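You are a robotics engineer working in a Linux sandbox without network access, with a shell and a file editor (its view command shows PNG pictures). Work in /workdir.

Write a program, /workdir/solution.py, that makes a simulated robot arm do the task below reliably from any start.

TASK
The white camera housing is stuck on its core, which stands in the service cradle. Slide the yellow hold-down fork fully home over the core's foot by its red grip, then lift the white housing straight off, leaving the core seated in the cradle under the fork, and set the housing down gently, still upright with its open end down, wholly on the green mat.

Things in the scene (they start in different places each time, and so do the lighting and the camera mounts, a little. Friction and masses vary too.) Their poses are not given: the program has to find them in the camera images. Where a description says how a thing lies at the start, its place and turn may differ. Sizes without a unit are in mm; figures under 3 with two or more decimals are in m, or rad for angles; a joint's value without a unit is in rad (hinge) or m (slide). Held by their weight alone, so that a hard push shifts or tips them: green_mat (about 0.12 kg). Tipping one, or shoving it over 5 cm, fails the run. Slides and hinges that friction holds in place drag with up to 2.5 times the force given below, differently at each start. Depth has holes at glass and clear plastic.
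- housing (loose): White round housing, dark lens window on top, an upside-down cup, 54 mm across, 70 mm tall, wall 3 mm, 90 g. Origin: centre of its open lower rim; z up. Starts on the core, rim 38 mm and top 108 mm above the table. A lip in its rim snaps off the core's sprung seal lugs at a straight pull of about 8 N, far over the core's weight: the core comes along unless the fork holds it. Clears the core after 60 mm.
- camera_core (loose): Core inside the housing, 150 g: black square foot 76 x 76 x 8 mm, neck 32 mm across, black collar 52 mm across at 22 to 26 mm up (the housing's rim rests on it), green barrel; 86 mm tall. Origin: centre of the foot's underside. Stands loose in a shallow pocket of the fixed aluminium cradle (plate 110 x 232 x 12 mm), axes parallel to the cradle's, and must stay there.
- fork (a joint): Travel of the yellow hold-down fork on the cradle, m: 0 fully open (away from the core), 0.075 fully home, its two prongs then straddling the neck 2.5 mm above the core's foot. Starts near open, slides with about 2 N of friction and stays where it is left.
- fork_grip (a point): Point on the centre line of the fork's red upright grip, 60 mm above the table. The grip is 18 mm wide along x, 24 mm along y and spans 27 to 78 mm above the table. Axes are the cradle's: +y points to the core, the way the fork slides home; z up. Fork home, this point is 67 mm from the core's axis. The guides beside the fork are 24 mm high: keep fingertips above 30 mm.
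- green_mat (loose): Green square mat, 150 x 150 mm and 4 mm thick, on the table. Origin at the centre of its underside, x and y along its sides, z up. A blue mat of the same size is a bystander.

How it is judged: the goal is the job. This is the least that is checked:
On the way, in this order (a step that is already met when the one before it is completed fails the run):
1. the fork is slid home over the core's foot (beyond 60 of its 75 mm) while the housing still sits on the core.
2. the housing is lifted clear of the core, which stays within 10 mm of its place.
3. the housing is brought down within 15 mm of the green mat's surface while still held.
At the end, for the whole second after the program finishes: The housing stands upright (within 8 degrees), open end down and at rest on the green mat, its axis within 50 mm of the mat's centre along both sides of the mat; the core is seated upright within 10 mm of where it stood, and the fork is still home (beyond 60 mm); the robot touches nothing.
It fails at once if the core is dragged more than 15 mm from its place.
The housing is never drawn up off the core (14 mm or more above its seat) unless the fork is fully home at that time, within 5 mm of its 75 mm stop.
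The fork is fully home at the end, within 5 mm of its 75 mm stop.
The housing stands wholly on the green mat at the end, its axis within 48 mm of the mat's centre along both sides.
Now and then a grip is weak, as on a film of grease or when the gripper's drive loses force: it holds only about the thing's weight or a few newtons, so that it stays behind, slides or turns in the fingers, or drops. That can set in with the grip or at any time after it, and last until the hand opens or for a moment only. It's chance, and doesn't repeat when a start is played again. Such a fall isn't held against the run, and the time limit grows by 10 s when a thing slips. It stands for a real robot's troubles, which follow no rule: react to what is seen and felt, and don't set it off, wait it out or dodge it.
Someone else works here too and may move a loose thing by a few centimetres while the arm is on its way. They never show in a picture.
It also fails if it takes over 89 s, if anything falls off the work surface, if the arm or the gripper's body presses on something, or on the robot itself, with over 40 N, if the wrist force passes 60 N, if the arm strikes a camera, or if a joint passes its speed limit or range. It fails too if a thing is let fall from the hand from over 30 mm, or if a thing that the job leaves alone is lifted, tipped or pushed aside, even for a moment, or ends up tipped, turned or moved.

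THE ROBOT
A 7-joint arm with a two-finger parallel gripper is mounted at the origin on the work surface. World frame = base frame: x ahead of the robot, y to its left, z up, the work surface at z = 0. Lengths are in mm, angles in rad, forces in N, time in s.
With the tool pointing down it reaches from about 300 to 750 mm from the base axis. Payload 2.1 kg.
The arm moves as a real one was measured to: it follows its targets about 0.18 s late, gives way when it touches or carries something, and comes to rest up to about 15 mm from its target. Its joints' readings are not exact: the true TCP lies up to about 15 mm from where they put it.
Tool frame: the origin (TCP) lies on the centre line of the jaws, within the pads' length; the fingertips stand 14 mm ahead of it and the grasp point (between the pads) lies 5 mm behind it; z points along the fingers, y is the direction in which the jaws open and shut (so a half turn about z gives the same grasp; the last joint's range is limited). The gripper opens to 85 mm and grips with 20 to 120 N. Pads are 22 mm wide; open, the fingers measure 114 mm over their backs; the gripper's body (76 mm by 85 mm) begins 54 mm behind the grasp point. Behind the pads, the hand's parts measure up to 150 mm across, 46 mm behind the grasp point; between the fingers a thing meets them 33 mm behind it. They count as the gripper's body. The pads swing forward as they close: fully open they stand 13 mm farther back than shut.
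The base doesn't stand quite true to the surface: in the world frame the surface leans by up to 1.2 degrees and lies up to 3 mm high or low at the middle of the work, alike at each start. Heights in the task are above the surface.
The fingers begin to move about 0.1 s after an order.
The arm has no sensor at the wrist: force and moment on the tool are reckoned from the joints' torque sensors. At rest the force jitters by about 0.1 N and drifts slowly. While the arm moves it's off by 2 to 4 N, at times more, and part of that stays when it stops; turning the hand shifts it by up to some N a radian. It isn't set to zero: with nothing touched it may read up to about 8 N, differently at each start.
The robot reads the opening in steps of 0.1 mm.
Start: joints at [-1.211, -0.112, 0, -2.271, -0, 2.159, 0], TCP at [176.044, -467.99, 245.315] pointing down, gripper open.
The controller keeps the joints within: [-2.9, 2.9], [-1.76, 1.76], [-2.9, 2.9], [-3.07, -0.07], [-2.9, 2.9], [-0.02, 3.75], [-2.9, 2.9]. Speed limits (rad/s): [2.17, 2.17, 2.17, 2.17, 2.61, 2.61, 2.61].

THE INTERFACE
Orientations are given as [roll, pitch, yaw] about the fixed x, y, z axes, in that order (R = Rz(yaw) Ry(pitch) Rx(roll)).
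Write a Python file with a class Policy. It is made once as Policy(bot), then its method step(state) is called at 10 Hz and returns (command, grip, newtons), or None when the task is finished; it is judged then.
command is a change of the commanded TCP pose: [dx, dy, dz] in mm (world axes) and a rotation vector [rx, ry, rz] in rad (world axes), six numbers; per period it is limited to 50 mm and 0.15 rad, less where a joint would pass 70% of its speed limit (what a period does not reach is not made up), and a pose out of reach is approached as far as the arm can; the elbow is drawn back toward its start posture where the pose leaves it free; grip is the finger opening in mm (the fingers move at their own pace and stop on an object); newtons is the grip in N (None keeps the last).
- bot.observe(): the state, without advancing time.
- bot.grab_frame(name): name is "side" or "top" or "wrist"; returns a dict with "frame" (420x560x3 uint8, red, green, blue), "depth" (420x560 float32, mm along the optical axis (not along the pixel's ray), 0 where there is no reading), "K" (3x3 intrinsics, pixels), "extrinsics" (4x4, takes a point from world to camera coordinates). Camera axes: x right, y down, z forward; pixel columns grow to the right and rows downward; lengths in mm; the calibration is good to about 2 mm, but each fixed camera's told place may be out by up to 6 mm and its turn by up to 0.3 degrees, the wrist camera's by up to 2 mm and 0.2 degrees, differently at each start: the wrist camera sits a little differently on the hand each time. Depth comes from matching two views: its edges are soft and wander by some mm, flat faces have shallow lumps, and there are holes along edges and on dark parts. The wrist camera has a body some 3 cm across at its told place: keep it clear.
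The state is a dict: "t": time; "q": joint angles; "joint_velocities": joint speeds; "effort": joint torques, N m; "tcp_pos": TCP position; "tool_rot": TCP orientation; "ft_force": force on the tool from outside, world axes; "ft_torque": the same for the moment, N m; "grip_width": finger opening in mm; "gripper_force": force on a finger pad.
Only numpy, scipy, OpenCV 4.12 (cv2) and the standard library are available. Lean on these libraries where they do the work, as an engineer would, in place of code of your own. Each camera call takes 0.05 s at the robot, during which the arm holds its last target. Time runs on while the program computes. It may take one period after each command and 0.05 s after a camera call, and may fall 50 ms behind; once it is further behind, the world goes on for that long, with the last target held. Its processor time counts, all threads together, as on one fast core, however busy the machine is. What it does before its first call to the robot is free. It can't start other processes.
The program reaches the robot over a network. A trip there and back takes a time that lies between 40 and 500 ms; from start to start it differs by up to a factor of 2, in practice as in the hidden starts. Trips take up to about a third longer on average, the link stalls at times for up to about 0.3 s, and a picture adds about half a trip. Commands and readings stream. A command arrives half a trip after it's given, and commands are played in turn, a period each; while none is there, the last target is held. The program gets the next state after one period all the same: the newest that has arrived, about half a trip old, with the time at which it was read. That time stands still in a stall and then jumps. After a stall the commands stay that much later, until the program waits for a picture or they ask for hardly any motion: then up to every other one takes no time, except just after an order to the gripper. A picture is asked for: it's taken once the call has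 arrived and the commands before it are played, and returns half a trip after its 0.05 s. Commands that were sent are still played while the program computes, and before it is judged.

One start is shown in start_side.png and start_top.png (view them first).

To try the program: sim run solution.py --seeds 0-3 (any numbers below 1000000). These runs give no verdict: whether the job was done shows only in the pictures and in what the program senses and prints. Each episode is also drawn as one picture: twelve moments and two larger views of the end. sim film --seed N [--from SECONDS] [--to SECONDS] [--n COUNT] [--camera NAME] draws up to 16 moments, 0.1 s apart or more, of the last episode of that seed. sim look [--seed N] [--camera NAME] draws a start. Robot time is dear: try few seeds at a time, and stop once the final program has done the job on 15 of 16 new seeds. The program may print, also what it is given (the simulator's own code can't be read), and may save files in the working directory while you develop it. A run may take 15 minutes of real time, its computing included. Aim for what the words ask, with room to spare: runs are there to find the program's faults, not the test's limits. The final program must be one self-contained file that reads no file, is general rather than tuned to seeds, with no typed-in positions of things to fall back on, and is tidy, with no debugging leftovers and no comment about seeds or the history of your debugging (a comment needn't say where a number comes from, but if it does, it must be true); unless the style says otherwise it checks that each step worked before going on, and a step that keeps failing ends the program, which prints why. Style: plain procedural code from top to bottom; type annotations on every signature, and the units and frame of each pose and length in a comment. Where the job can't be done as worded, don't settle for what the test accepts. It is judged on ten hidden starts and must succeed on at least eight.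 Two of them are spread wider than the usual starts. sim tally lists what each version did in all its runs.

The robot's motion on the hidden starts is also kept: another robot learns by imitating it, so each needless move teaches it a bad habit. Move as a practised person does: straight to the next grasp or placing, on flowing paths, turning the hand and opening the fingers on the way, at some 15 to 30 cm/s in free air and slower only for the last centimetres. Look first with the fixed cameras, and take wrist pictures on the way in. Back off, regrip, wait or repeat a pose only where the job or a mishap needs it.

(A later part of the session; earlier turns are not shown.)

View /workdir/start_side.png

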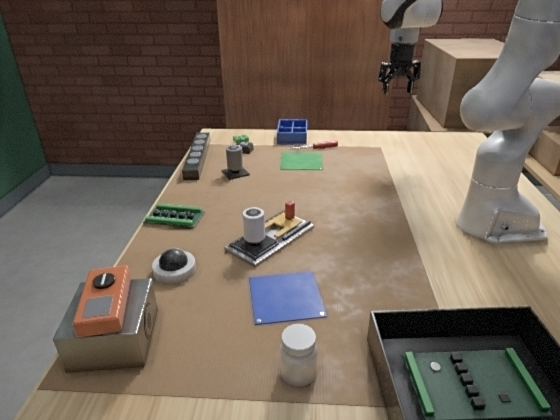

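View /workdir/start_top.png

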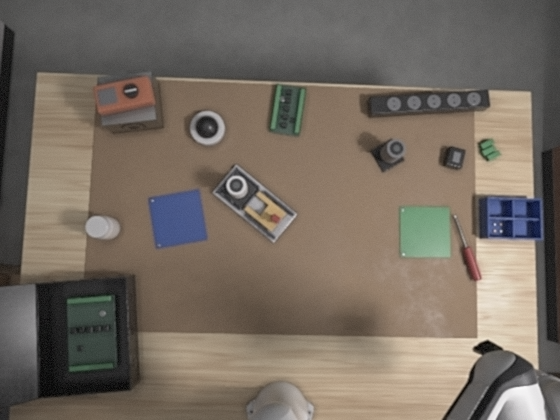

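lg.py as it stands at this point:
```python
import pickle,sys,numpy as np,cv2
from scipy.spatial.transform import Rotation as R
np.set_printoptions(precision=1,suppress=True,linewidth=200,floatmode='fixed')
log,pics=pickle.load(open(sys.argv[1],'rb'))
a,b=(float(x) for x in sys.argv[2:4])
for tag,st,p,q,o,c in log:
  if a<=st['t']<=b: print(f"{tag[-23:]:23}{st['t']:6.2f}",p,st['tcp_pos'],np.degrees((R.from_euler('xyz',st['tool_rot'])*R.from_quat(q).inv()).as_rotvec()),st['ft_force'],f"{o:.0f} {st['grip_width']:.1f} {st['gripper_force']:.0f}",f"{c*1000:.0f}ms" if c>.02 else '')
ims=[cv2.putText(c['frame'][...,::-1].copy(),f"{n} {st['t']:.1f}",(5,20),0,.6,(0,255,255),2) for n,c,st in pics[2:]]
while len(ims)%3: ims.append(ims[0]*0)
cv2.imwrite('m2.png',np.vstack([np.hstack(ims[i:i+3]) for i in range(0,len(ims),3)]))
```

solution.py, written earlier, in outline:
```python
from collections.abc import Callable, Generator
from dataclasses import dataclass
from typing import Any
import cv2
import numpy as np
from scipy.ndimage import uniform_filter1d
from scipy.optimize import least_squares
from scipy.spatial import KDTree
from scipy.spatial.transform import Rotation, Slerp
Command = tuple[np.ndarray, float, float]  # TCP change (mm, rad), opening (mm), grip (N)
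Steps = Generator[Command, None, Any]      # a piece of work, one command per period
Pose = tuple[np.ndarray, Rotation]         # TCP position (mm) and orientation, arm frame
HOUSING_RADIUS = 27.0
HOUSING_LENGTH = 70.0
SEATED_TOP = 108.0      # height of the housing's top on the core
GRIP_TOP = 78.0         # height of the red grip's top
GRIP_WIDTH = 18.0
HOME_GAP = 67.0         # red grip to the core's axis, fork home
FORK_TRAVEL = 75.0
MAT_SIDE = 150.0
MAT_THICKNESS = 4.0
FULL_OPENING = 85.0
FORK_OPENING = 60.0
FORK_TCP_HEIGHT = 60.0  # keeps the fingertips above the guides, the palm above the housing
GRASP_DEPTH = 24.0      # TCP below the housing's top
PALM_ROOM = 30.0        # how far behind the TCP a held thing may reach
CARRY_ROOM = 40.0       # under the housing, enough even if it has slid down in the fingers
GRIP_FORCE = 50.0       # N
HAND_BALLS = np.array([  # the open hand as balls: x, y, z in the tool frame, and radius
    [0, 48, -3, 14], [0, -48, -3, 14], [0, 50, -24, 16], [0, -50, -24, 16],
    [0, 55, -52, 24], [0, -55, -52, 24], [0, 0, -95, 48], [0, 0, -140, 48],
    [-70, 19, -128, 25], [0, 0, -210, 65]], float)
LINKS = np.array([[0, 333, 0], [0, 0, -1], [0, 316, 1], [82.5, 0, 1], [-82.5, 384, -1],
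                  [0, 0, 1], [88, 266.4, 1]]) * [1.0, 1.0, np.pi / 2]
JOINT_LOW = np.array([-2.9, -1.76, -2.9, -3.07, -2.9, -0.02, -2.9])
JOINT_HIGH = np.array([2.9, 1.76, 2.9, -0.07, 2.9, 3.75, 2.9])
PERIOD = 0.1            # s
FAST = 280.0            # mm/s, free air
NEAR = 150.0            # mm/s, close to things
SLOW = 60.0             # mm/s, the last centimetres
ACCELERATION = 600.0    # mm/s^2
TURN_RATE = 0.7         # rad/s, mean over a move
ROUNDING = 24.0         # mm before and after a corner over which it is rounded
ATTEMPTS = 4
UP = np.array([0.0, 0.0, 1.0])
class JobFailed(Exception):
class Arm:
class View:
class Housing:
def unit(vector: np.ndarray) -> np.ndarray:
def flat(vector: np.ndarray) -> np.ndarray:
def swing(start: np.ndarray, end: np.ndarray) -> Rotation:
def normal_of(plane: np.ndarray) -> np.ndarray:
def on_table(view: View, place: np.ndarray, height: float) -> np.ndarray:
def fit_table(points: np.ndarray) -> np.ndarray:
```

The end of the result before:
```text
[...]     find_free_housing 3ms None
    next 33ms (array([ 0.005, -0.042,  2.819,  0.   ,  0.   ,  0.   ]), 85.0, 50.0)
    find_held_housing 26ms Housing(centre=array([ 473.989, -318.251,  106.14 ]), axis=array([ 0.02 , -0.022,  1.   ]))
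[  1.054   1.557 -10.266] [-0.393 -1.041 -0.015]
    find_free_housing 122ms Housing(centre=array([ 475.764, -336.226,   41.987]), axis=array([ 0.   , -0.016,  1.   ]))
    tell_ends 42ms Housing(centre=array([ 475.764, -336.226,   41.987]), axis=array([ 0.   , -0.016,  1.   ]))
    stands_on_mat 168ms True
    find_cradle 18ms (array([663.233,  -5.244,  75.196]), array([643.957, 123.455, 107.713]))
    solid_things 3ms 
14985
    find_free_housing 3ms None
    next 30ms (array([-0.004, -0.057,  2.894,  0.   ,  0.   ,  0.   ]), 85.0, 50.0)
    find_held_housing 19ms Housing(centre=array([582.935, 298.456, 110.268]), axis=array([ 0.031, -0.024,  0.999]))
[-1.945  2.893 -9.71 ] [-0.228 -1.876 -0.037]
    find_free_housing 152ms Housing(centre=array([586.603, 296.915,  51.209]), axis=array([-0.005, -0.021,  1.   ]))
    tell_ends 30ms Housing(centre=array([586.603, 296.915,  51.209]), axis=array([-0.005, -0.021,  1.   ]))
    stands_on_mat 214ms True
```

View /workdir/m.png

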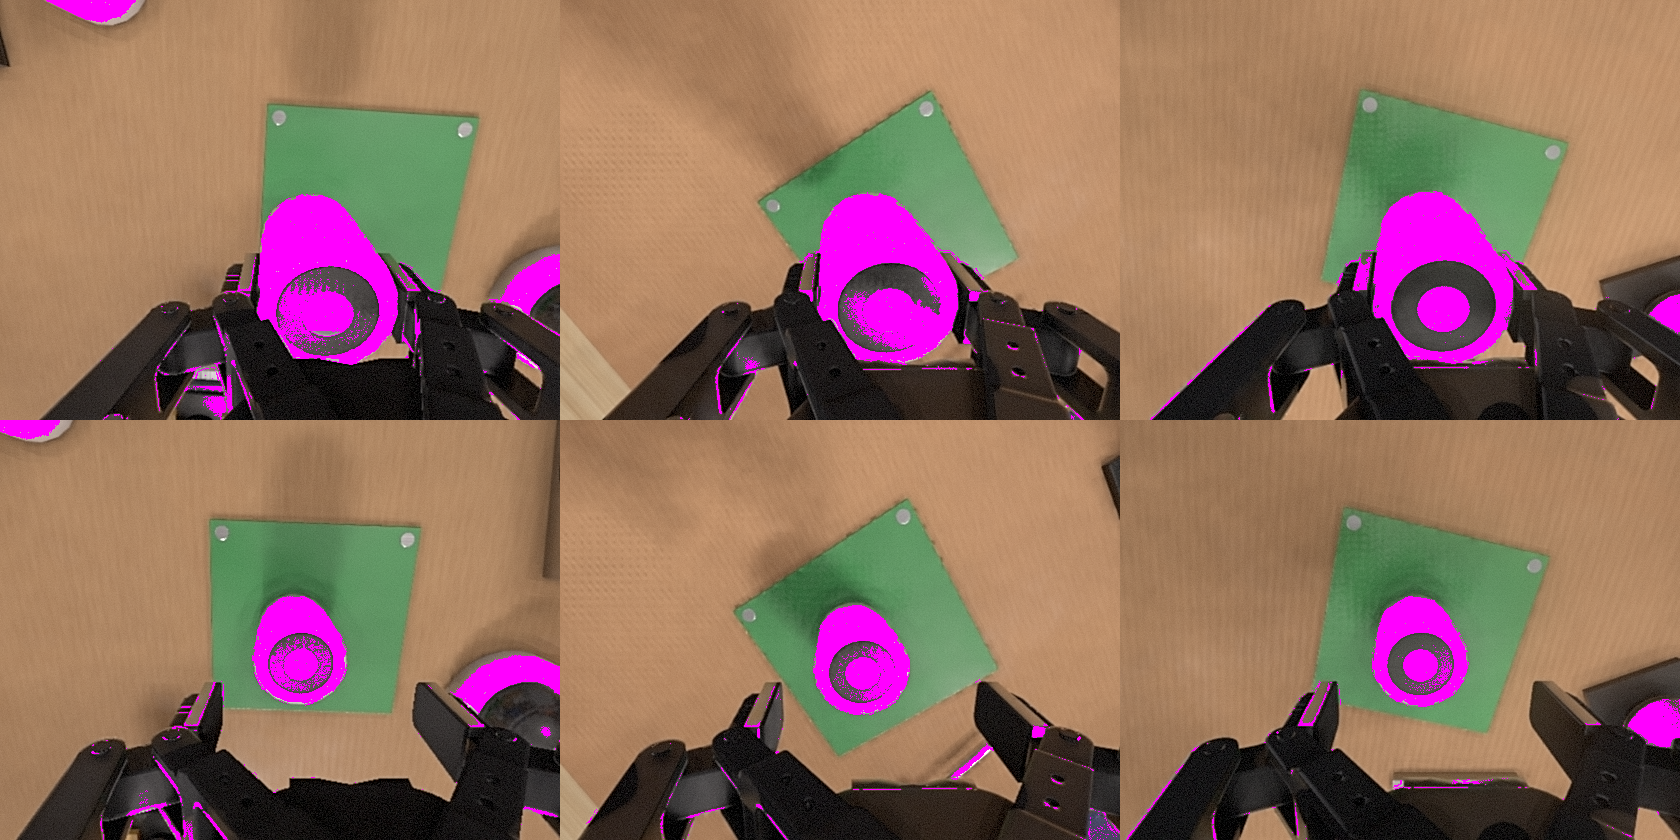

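```bash
cd /workdir; cat solution.py harness.txt > dev.py; sim run dev.py --seeds 16-23
```

```text
seed 16: ran (18.92 s, 0.05 s of it while the program computed)
  peaks (forces smoothed over 0.04 s; joint_speed as a share of its limit): {'wrist_N': 11.05, 'joint_speed': 0.45}; upsets: ['green_mat was moved 20 mm at 12.7 s']
  printed:
    Done: the housing stands on the green mat.
    /workdir/d/r1799216412.672.pkl
seed 17: ran (17.63 s)
  peaks (forces smoothed over 0.04 s; joint_speed as a share of its limit): {'wrist_N': 11.48, 'joint_speed': 0.32}
  printed:
    Done: the housing stands on the green mat.
    /workdir/d/r1799216406.175.pkl
seed 18: ran (19.81 s)
  peaks (forces smoothed over 0.04 s; joint_speed as a share of its limit): {'wrist_N': 13.74, 'joint_speed': 0.53}; upsets: ['green_mat was moved 35 mm at 13.7 s']
  printed:
    Done: the housing stands on the green mat.
    /workdir/d/r1799216414.476.pkl
seed 19: ran (17.8 s)
  peaks (forces smoothed over 0.04 s; joint_speed as a share of its limit): {'wrist_N': 11.57, 'joint_speed': 0.37}
  printed:
    Done: the housing stands on the green mat.
    /workdir/d/r1799216408.859.pkl
seed 20: ran (20.11 s, 0.05 s of it while the program computed)
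  peaks (forces smoothed over 0.04 s; joint_speed as a share of its limit): {'wrist_N': 11.65, 'joint_speed': 0.35}; upsets: ['green_mat was moved 26 mm at 13.6 s']
  printed:
    Done: the housing stands on the green mat.
    /workdir/d/r1799216464.510.pkl
seed 21: ran (18.59 s, 0.06 s of it while the program computed)
  peaks (forces smoothed over 0.04 s; joint_speed as a share of its limit): {'wrist_N': 10.1, 'joint_speed': 0.52}
  printed:
    Done: the housing stands on the green mat.
    /workdir/d/r1799216466.536.pkl
seed 22: ran (18.41 s, 0.05 s of it while the program computed)
  peaks (forces smoothed over 0.04 s; joint_speed as a share of its limit): {'wrist_N': 8.55, 'joint_speed': 0.23}
  printed:
    Done: the housing stands on the green mat.
    /workdir/d/r1799216470.619.pkl
seed 23: ran (18.02 s, 0.07 s of it while the program computed)
  peaks (forces smoothed over 0.04 s; joint_speed as a share of its limit): {'wrist_N': 14.43, 'joint_speed': 0.44}
  printed:
    Done: the housing stands on the green mat.
    /workdir/d/r1799216470.785.pkl
seed 16 drawn, picture: /workdir/pics/film_23_16.png
seed 17 drawn, picture: /workdir/pics/film_23_17.png
seed 18 drawn, picture: /workdir/pics/film_23_18.png
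seed 19 drawn, picture: /workdir/pics/film_23_19.png
seed 20 drawn, picture: /workdir/pics/film_23_20.png
seed 21 drawn, picture: /workdir/pics/film_23_21.png
seed 22 drawn, picture: /workdir/pics/film_23_22.png
seed 23 drawn, picture: /workdir/pics/film_23_23.png
8 run
```

```bash
cd /workdir; cat > ev.py <<'E'
import pickle,sys,numpy as np
from solution import *
np.set_printoptions(precision=1,suppress=True,floatmode='fixed')
class B:
    def grab_frame(s,n): return s.c
    def observe(s): return s.st
for f in sys.argv[1:]:
    log,pics=pickle.load(open(f,'rb'));b=B();st=log[0][1]
    arm=Arm(b,st,st['tcp_pos'],None,st['q'])
    def L(i):
        n,b.c,b.st=pics[i];return look(arm,n)
    o=L(0);arm.table_normal=normal_of(o.plane);arm.tcp_in_camera=(pics[1][1]['extrinsics']@[*arm.target,1])[:3]
    grip,top=find_cradle(o);mat=find_mat(o)
    by=KDTree(o.points[between(o,35,200)&~within(o,(grip+top)/2,115),:2])
    v=L(3);g=refine_grip(v,grip);t=refine_top(v,top);gap=np.linalg.norm(flat(g-t)) if g is not None and t is not None else -1
    v=L(-2);h=find_free_housing(v,by);m=refine_mat(v,mat)
    e=L(-1);bl=blobs(is_red(e)&between(e,50,92)&within(e,top,150),5)
    eg=np.linalg.norm(flat(np.median(e.points[bl[0]],0)-top)) if bl else -1
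    cb=blobs(between(e,80,110)&within(e,top,45),30);core=np.linalg.norm(flat(e.points[cb[0]].mean(0)-top)) if cb else -1
    sd=[l for l in log if 'set_dow' in l[0]];z=np.array([l[1]['tcp_pos'][2] for l in sd]);tt=np.array([l[1]['t'] for l in sd]);k=np.argmax(z<z[-1]+.7)
    vz=(z[k-2]-z[k-1])/max(tt[k-1]-tt[k-2],1e-3)
    i=log.index(sd[-1]) if 0 else max(j for j,l in enumerate(log) if 'set_dow' in l[0]);fz=max(l[1]['ft_force'][2] for l in log[i:i+7])-np.mean([l[1]['ft_force'][2] for l in sd[1:4]])
    ge=[ (l[2]-log[j-1][2])*2 for j,l in enumerate(log) if l[0].endswith('grasp') and not log[j-1][0].endswith('grasp')]
    print(f[-11:],f'gap {gap:.1f} endgap(top cam) {eg:.1f} core {core:.1f} off',(h.centre-m) if h and m is not None else None,f'vz {vz:.0f} fz {fz:.1f} q7max {max(abs(l[1]["q"][6]) for l in log):.2f}','grasp err',*ge)
E
python3 ev.py d/r17992164*; python3 lg.py d/r1799216414.476.pkl 9 18
cat > inj.txt <<'E'

_Q=Policy
class Policy(_Q):
    n=0;done=False
    def step(s,st):
        r=_Q.step(s,st)
        if r is None or s.done: return r
        tag=s.log[-1][0];c,o,N=r
        if MODE[0]=='drop' and 'carry' in tag or s.n and MODE[0]=='drop':
            s.n+=1
            if MODE[1]<=s.n<MODE[1]+3: o=75
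            if s.n>MODE[1]+3: s.done=True
        if MODE[0]=='stay' and 'carry' in tag:
            s.n+=1
            if s.n<MODE[1]: o=57
            else: s.done=True
        if MODE[0]=='fork' and 'push' in tag:
            s.n+=1
            if MODE[1]<=s.n<MODE[2]: o=23
            if s.n>=MODE[2]: s.done=True
        return c,o,N
E
mk(){ (cat solution.py harness.txt; echo "MODE=$2"; cat inj.txt) > $1; }
mk t1.py "('fork',2,9)"; mk t2.py "('stay',9)"; mk t3.py "('drop',17)"
sim run t1.py --seeds 17; sim run t2.py --seeds 19; sim run t3.py --seeds 20-21
```

```text
406.175.pkl gap 65.9 endgap(top cam) 66.2 core 1.2 off [-5.9 -0.4 34.0] vz 22 fz 7.0 q7max 1.69 grasp err [-0.2 -2.5 -1.6] [-2.6 -0.5  4.1]
408.859.pkl gap 65.6 endgap(top cam) 69.1 core 2.1 off [ 1.1  1.5 34.2] vz 30 fz 7.1 q7max 1.82 grasp err [-0.6 -4.4 -1.9] [2.4 0.9 3.9]
412.672.pkl gap 66.9 endgap(top cam) 68.8 core 1.7 off [ 2.2 -0.1 34.3] vz 37 fz 4.4 q7max 2.65 grasp err [-0.3 -1.5 -1.7] [ 6.2 -0.2 -2.1]
414.476.pkl gap 65.9 endgap(top cam) 64.3 core 12.0 off [-4.3 -5.8 33.9] vz 20 fz 7.9 q7max 2.64 grasp err [ 1.9  0.3 -2.1] [ 7.1 -0.7 -1.9]
464.510.pkl gap 66.5 endgap(top cam) 69.4 core 4.3 off [11.1 -3.1 34.2] vz 19 fz 7.4 q7max 1.89 grasp err [ 0.6 -2.0 -1.8] [2.5 2.2 3.2]
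466.536.pkl gap 66.6 endgap(top cam) 66.9 core 6.6 off [ 5.5  2.1 34.2] vz 17 fz 6.6 q7max 2.55 grasp err [-0.7 -4.2 -1.8] [ 6.7 -0.4 -2.6]
470.619.pkl gap 66.2 endgap(top cam) 68.9 core 3.5 off [ 3.7 -1.3 34.5] vz 26 fz 6.4 q7max 1.90 grasp err [-0.1  0.2 -2.0] [-7.1  2.0  3.5]
470.785.pkl gap 66.2 endgap(top cam) 66.5 core 6.9 off [-0.3 -1.2 33.7] vz 26 fz 4.8 q7max 2.56 grasp err [-0.3 -2.2 -2.7] [ 5.9  1.4 -1.7]
move                     9.06 [590.1 -76.4  81.7] [575.6 -90.0  68.2] [-0.4  0.7  0.1] [ 0.7 -2.6  0.1] 85 85.0 0 
move                     9.17 [599.2 -68.5  87.4] [575.7 -90.0  68.2] [-0.4  0.7  0.1] [ 1.1 -2.4  0.3] 85 85.0 0 
move                     9.27 [606.2 -62.4  90.3] [575.7 -89.7  68.2] [-0.4  0.7  0.1] [ 0.9 -2.5  0.7] 85 85.0 0 
move                     9.37 [613.0 -56.5  92.0] [576.0 -88.1  68.2] [-0.3  0.7  0.2] [-0.2 -2.9  0.4] 85 85.0 0 
move                     9.47 [620.0 -50.4  92.6] [579.1 -83.9  70.1] [-0.3  0.4  0.5] [-0.2 -1.1  1.1] 85 85.0 0 
move                     9.55 [626.0 -45.2  92.6] [584.1 -79.5  73.7] [-0.3  0.0  0.8] [-0.6 -1.4 -0.8] 85 85.0 0 
move                     9.66 [628.1 -43.3  92.6] [592.2 -71.7  80.9] [-0.3 -0.3  1.1] [ 0.3 -1.9  0.7] 85 85.0 0 
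grasp/come_to/hold       9.77 [628.1 -43.3  92.6] [599.4 -63.9  88.1] [-0.4 -0.5  1.3] [ 0.2 -0.8  1.0] 85 85.0 0 
grasp/come_to/hold       9.88 [628.1 -43.3  92.6] [605.5 -56.8  93.8] [-0.4 -0.5  1.3] [-0.1 -2.0  0.6] 85 85.0 0 
grasp/come_to/hold       9.97 [628.1 -43.3  92.6] [611.2 -50.8  96.6] [-0.4 -0.6  1.4] [ 0.6 -2.6  1.0] 85 85.0 0 
grasp/come_to/hold      10.02 [628.1 -43.3  92.6] [613.5 -48.5  97.0] [-0.4 -0.6  1.4] [-0.3 -1.6  0.0] 85 85.0 0 
grasp/come_to/hold      10.14 [628.1 -43.3  92.6] [618.8 -43.7  96.2] [-0.4 -0.5  1.4] [-0.0 -0.9  0.2] 85 85.0 0 
grasp                   10.25 [631.6 -43.7  91.7] [621.0 -42.6  94.5] [-0.4 -0.5  1.3] [-0.3 -1.3  0.5] 85 85.0 0 
grasp                   10.36 [635.2 -44.1  90.8] [621.8 -43.3  93.3] [-0.4 -0.4  1.3] [-0.5 -0.4  0.3] 0 85.0 0 
grasp/hold              10.47 [635.2 -44.1  90.8] [622.0 -44.2  93.0] [-0.4 -0.4  1.1] [-0.5 -0.3 -0.5] 0 85.0 0 
grasp/hold              10.55 [635.2 -44.1  90.8] [622.2 -44.6  93.1] [-0.4 -0.4  1.1] [-0.1  0.2 -0.4] 0 85.0 0 
grasp/hold              10.65 [635.2 -44.1  90.8] [622.3 -44.6  93.3] [-0.4 -0.4  1.0] [-0.6  0.1 -0.4] 0 85.0 0 
grasp/hold              10.77 [635.2 -44.1  90.8] [623.5 -44.5  93.5] [-0.4 -0.4  1.0] [ 0.0 -0.9 -0.4] 0 84.5 0 
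grasp/hold              10.87 [635.2 -44.1  90.8] [625.7 -44.6  93.5] [-0.4 -0.4  1.0] [ 0.1 -0.6  1.6] 0 71.6 0 
grasp/hold              10.97 [635.2 -44.1  90.8] [627.6 -44.8  92.8] [-0.4 -0.4  0.9] [-0.0 -1.9  0.2] 0 57.4 0 
carry/move              11.05 [634.5 -44.2  93.7] [629.0 -44.8  93.8] [-0.4 -0.5  0.9] [ 1.6 -1.7 -0.7] 0 51.8 54 50ms
carry/move              11.18 [633.3 -44.4  99.5] [628.8 -44.6  93.0] [-0.4 -0.3  0.8] [ 0.6 -2.2 -0.1] 0 51.8 54 
carry/move              11.25 [632.2 -44.6 105.3] [629.0 -44.7  92.9] [-0.4 -0.3  0.8] [-0.3 -1.9  0.7] 0 51.8 54 
carry/move              11.37 [631.3 -44.8 111.2] [629.0 -44.7  92.9] [-0.4 -0.3  0.8] [-0.8 -1.9  1.5] 0 51.8 54 
carry/move              11.48 [630.5 -45.0 117.1] [629.0 -44.7  93.0] [-0.4 -0.3  0.7] [-0.6 -1.6  0.7] 0 51.8 54 
carry/move              11.57 [629.7 -45.2 125.0] [629.0 -44.7  93.0] [-0.4 -0.3  0.7] [-0.4 -2.3 -0.7] 0 51.8 54 
carry/move              11.66 [629.0 -45.5 138.4] [628.9 -44.9  93.3] [-0.4 -0.2  0.7] [-0.1 -1.7 -0.6] 0 51.8 54 
carry/move              11.74 [628.9 -45.7 153.4] [629.1 -45.0  94.1] [-0.4 -0.1  0.6] [ 0.4 -1.3 -2.8] 0 51.8 54 
carry/move              11.86 [628.8 -46.0 168.4] [629.0 -45.3  96.4] [-0.4  0.0  0.5] [ 0.4 -0.5 -3.4] 0 51.8 54 
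carry/move              11.93 [628.3 -45.5 182.5] [628.6 -45.3  98.3] [-0.4  0.1  0.5] [-0.0 -1.0 -5.3] 0 51.8 53 
carry/move              12.07 [625.5 -41.6 192.5] [627.9 -45.4 103.8] [-0.4  0.2  0.4] [ 0.6 -0.8 -5.5] 0 51.8 53 
carry/move              12.17 [618.8 -31.8 198.6] [628.2 -45.9 112.5] [-0.5  0.2  0.2] [ 0.3 -1.4 -2.8] 0 51.8 54 
carry/move              12.27 [605.7 -12.5 199.2] [629.2 -46.8 128.7] [-0.6  0.0 -0.4] [ 0.3 -0.4 -1.5] 0 51.8 54 
carry/move              12.36 [590.0  10.6 199.2] [629.6 -47.4 145.8] [-0.6 -0.1 -1.4] [ 0.2 -1.1 -1.3] 0 51.8 54 
carry/move              12.45 [574.3  33.8 199.2] [629.3 -47.5 162.3] [-0.7 -0.2 -2.7] [-0.1 -0.9 -0.1] 0 51.8 54 
carry/move              12.57 [558.6  56.9 199.2] [627.5 -45.6 180.3] [-0.7 -0.3 -4.2] [-0.5 -0.8 -2.3] 0 51.8 54 
carry/move              12.68 [542.9  80.1 199.2] [625.5 -40.3 190.2] [-0.7 -0.3 -5.6] [ 0.1 -3.2 -0.6] 0 51.8 54 
carry/move              12.78 [527.1 103.3 199.2] [621.7 -28.6 195.3] [-0.6 -0.3 -6.9] [ 1.6 -3.3  0.3] 0 51.8 54 
carry/move              12.88 [511.4 126.4 199.2] [611.9  -8.7 195.5] [-0.5  0.2 -8.2] [ 1.9 -3.6 -0.5] 0 51.8 54 
carry/move              12.97 [495.7 149.6 199.2] [597.6  16.7 194.3] [-0.5  0.8 -9.3] [ 0.5 -3.4 -0.2] 0 51.8 54 
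carry/move              13.07 [480.0 172.7 199.2] [582.0  43.5 193.8] [ -0.5   1.1 -10.2] [-0.3 -1.8 -1.4] 0 51.8 54 
carry/move              13.16 [464.3 195.9 199.2] [568.5  64.9 193.9] [ -0.5   1.2 -11.2] [-0.9 -2.3 -1.7] 0 51.8 54 
carry/move              13.20 [448.6 219.1 199.2] [561.6  75.1 194.1] [ -0.6   1.2 -12.7] [ 0.7 -1.2 -1.7] 0 51.8 54 
carry/move              13.36 [433.9 240.7 198.3] [535.2 112.1 194.7] [ -0.7   1.2 -11.9] [-0.3 -1.9 -0.6] 0 51.8 54 
carry/move              13.46 [424.3 254.9 190.6] [518.5 135.1 194.9] [ -0.8   1.2 -11.7] [-0.9 -1.9 -0.7] 0 51.8 54 
carry/move              13.57 [417.3 265.1 176.6] [499.1 162.0 194.8] [ -0.8   1.2 -10.9] [-0.6 -2.0 -0.6] 0 51.8 54 
carry/move              13.68 [411.2 274.1 159.8] [482.5 185.2 194.7] [ -0.8   1.1 -10.1] [-1.0 -0.9 -1.7] 0 51.8 54 
carry/move              13.70 [405.1 283.0 143.0] [478.4 191.0 194.7] [ -0.8   1.1 -10.8] [-0.3 -1.8 -0.3] 0 51.8 54 
carry/move              13.83 [399.2 291.9 126.5] [456.6 221.6 194.5] [-0.8  1.1 -8.7] [-0.3 -2.8 -0.1] 0 51.8 54 
carry/move              13.97 [394.6 298.6 113.9] [436.4 249.2 191.3] [-0.9  0.9 -6.1] [ 0.2 -0.7  1.0] 0 51.8 54 
carry/move              14.07 [391.8 302.6 106.3] [426.2 261.1 185.0] [-0.8  0.7 -4.7] [-1.3 -1.0  0.9] 0 51.8 54 
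set_dow/move            14.18 [393.9 303.5 104.5] [416.4 270.1 173.1] [-0.5  0.8 -3.2] [-1.0 -3.3  0.3] 0 51.8 54 57ms
set_dow/move            14.73 [399.9 306.0  99.3] [388.7 303.2 103.2] [0.1 2.3 0.4] [-1.4 -2.1 -2.2] 0 51.8 54 
set_dow/move            14.80 [409.6 310.0  90.9] [388.8 303.3 102.9] [-0.1  3.0  0.4] [-1.5 -1.9 -1.4] 0 51.8 54 
set_dow/move            14.88 [417.8 313.5  81.6] [389.0 303.3 103.0] [-0.2  3.7  0.4] [-1.5 -2.3 -0.8] 0 51.8 54 
set_dow/move            15.05 [421.8 315.2  74.8] [389.3 303.3 103.1] [-0.2  4.0  0.4] [-2.0 -2.0 -0.7] 0 51.8 54 
set_dow/move            15.12 [423.2 315.8  71.5] [390.2 303.1 103.2] [-0.2  3.9  0.4] [-1.9 -1.7 -0.2] 0 51.8 54 
set_dow/move            15.23 [424.3 316.2  68.7] [393.4 303.0 102.9] [-0.2  3.2  0.4] [-1.7 -1.6 -0.0] 0 51.8 54 
set_dow/move            15.31 [425.3 316.6  65.8] [396.8 303.3 100.7] [-0.1  2.6  0.4] [-1.1 -1.6 -0.9] 0 51.8 54 
set_dow/move            15.45 [426.3 317.0  63.0] [404.7 304.9  91.3] [0.0 1.5 0.5] [-1.0 -1.0  0.1] 0 51.8 54 
set_dow/move            15.55 [427.1 317.4  60.8] [409.7 306.7  82.3] [0.1 1.1 0.4] [-0.5 -1.5  0.5] 0 51.8 54 
set_dow                 15.62 [427.1 317.4  60.0] [412.2 307.8  76.1] [0.1 1.1 0.4] [-0.4 -1.4 -0.8] 0 51.8 54 
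set_dow                 15.75 [427.1 317.4  59.2] [414.8 309.4  68.9] [0.2 1.2 0.4] [-0.6 -1.3 -1.1] 0 51.8 54 
set_dow                 15.85 [427.1 317.4  58.4] [416.2 310.4  65.8] [0.2 1.2 0.4] [-1.4 -1.5  0.1] 0 51.8 54 
set_dow                 15.93 [427.1 317.4  57.6] [417.2 311.0  64.2] [0.2 1.1 0.4] [-1.4 -1.3 -0.8] 0 51.8 54 
set_dow                 16.05 [427.1 317.4  56.8] [418.7 312.1  63.6] [0.2 1.0 0.4] [-0.0 -0.7  0.2] 0 51.8 54 
set_dow                 16.07 [427.1 317.4  56.0] [418.9 312.2  63.5] [0.2 1.0 0.4] [ 0.0 -1.5  0.9] 0 51.8 54 
let_go_/release         16.24 [423.3 315.0  59.8] [419.6 312.5  63.5] [0.1 0.9 0.5] [-0.5 -1.4  3.3] 0 51.8 54 
let_go_/release         16.35 [419.6 312.5  63.5] [419.7 312.7  63.5] [0.0 0.8 0.5] [-1.6 -1.7  3.7] 85 51.8 54 
let_go_/release/hold    16.45 [419.6 312.5  63.5] [419.8 312.8  63.5] [-0.0  0.7  0.5] [-2.5 -2.1  4.1] 85 51.8 54 
let_go_/release/hold    16.55 [419.6 312.5  63.5] [420.0 312.9  63.5] [-0.1  0.7  0.6] [-2.2 -2.4  4.3] 85 51.8 54 
let_go_/hold            16.65 [419.6 312.5  63.5] [420.1 312.9  63.5] [-0.1  0.6  0.6] [-2.6 -3.0  6.4] 85 51.8 55 
let_go_/move            16.73 [419.4 312.5  66.2] [420.1 313.0  63.6] [-0.1  0.6  0.6] [-2.2 -3.3  6.1] 85 51.8 55 
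let_go_/move            16.85 [418.9 312.5  74.0] [420.3 312.6  63.4] [-0.2  0.5  0.6] [-0.2 -2.6  0.2] 85 66.0 0 
let_go_/move            16.95 [418.1 312.4  86.9] [420.7 312.0  63.3] [-0.3  0.5  0.6] [-0.3 -2.3  0.0] 85 79.6 0 
let_go_/move            17.04 [417.2 312.3 100.9] [420.9 311.7  63.3] [-0.3  0.5  0.6] [-0.7 -1.1  1.2] 85 85.0 0 
let_go_/move            17.14 [416.3 312.1 115.0] [421.0 311.5  63.2] [-0.4  0.4  0.6] [-0.3 -1.0  1.7] 85 85.0 0 
let_go_/move            17.23 [415.5 312.0 127.8] [420.9 311.5  63.2] [-0.4  0.4  0.6] [-0.1 -1.0  1.4] 85 85.0 0 
let_go_/move            17.35 [415.0 312.0 135.6] [421.4 312.0  64.5] [-0.4  0.3  0.7] [ 0.2 -1.4 -1.1] 85 85.0 0 
let_go_/move            17.40 [414.8 312.0 138.3] [422.0 312.6  66.7] [-0.3  0.1  0.6] [-0.9 -2.0 -1.5] 85 85.0 0 
                        17.49 [414.8 312.0 138.3] [422.6 313.2  74.1] [-0.2 -0.1  0.5] [ 0.0 -2.2 -1.3] 85 85.0 0 168ms
seed 17: ran (23.78 s, 0.05 s of it while the program computed)
  peaks (forces smoothed over 0.04 s; joint_speed as a share of its limit): {'wrist_N': 10.21, 'joint_speed': 0.32}
  printed:
    The fork is not seen home (70 mm to go): taking hold of it again.
    Done: the housing stands on the green mat.
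    /workdir/d/r1799216581.139.pkl
seed 17 drawn, picture: /workdir/pics/film_24_17.png
1 run
seed 19: ran (23.19 s)
  peaks (forces smoothed over 0.04 s; joint_speed as a share of its limit): {'wrist_N': 11.57, 'joint_speed': 0.37}
  printed:
    The housing is not standing on the mat: looking for it to take it again.
    Done: the housing stands on the green mat.
    /workdir/d/r1799216657.891.pkl
seed 19 drawn, picture: /workdir/pics/film_25_19.png
1 run
seed 20: ran (28.49 s, 0.05 s of it while the program computed)
  peaks (forces smoothed over 0.04 s; joint_speed as a share of its limit): {'wrist_N': 11.65, 'joint_speed': 0.39}; upsets: ['green_mat was moved 26 mm at 13.6 s']
  printed:
    The housing is not standing on the mat: looking for it to take it again.
    Done: the housing stands on the green mat.
    /workdir/d/r1799216738.986.pkl
seed 21: ran (15.08 s, 0.06 s of it while the program computed)
  peaks (forces smoothed over 0.04 s; joint_speed as a share of its limit): {'wrist_N': 10.1, 'joint_speed': 0.52}
  printed:
    The housing is not standing on the mat: looking for it to take it again.
    Stopped: the housing has landed upside down.
    /workdir/d/r1799216704.085.pkl
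seed 20 drawn, picture: /workdir/pics/film_27_20.png
seed 21 drawn, picture: /workdir/pics/film_27_21.png
2 run
```

View /workdir/pics/film_27_20.png

View /workdir/pics/film_27_21.png

View /workdir/pics/film_23_18.png

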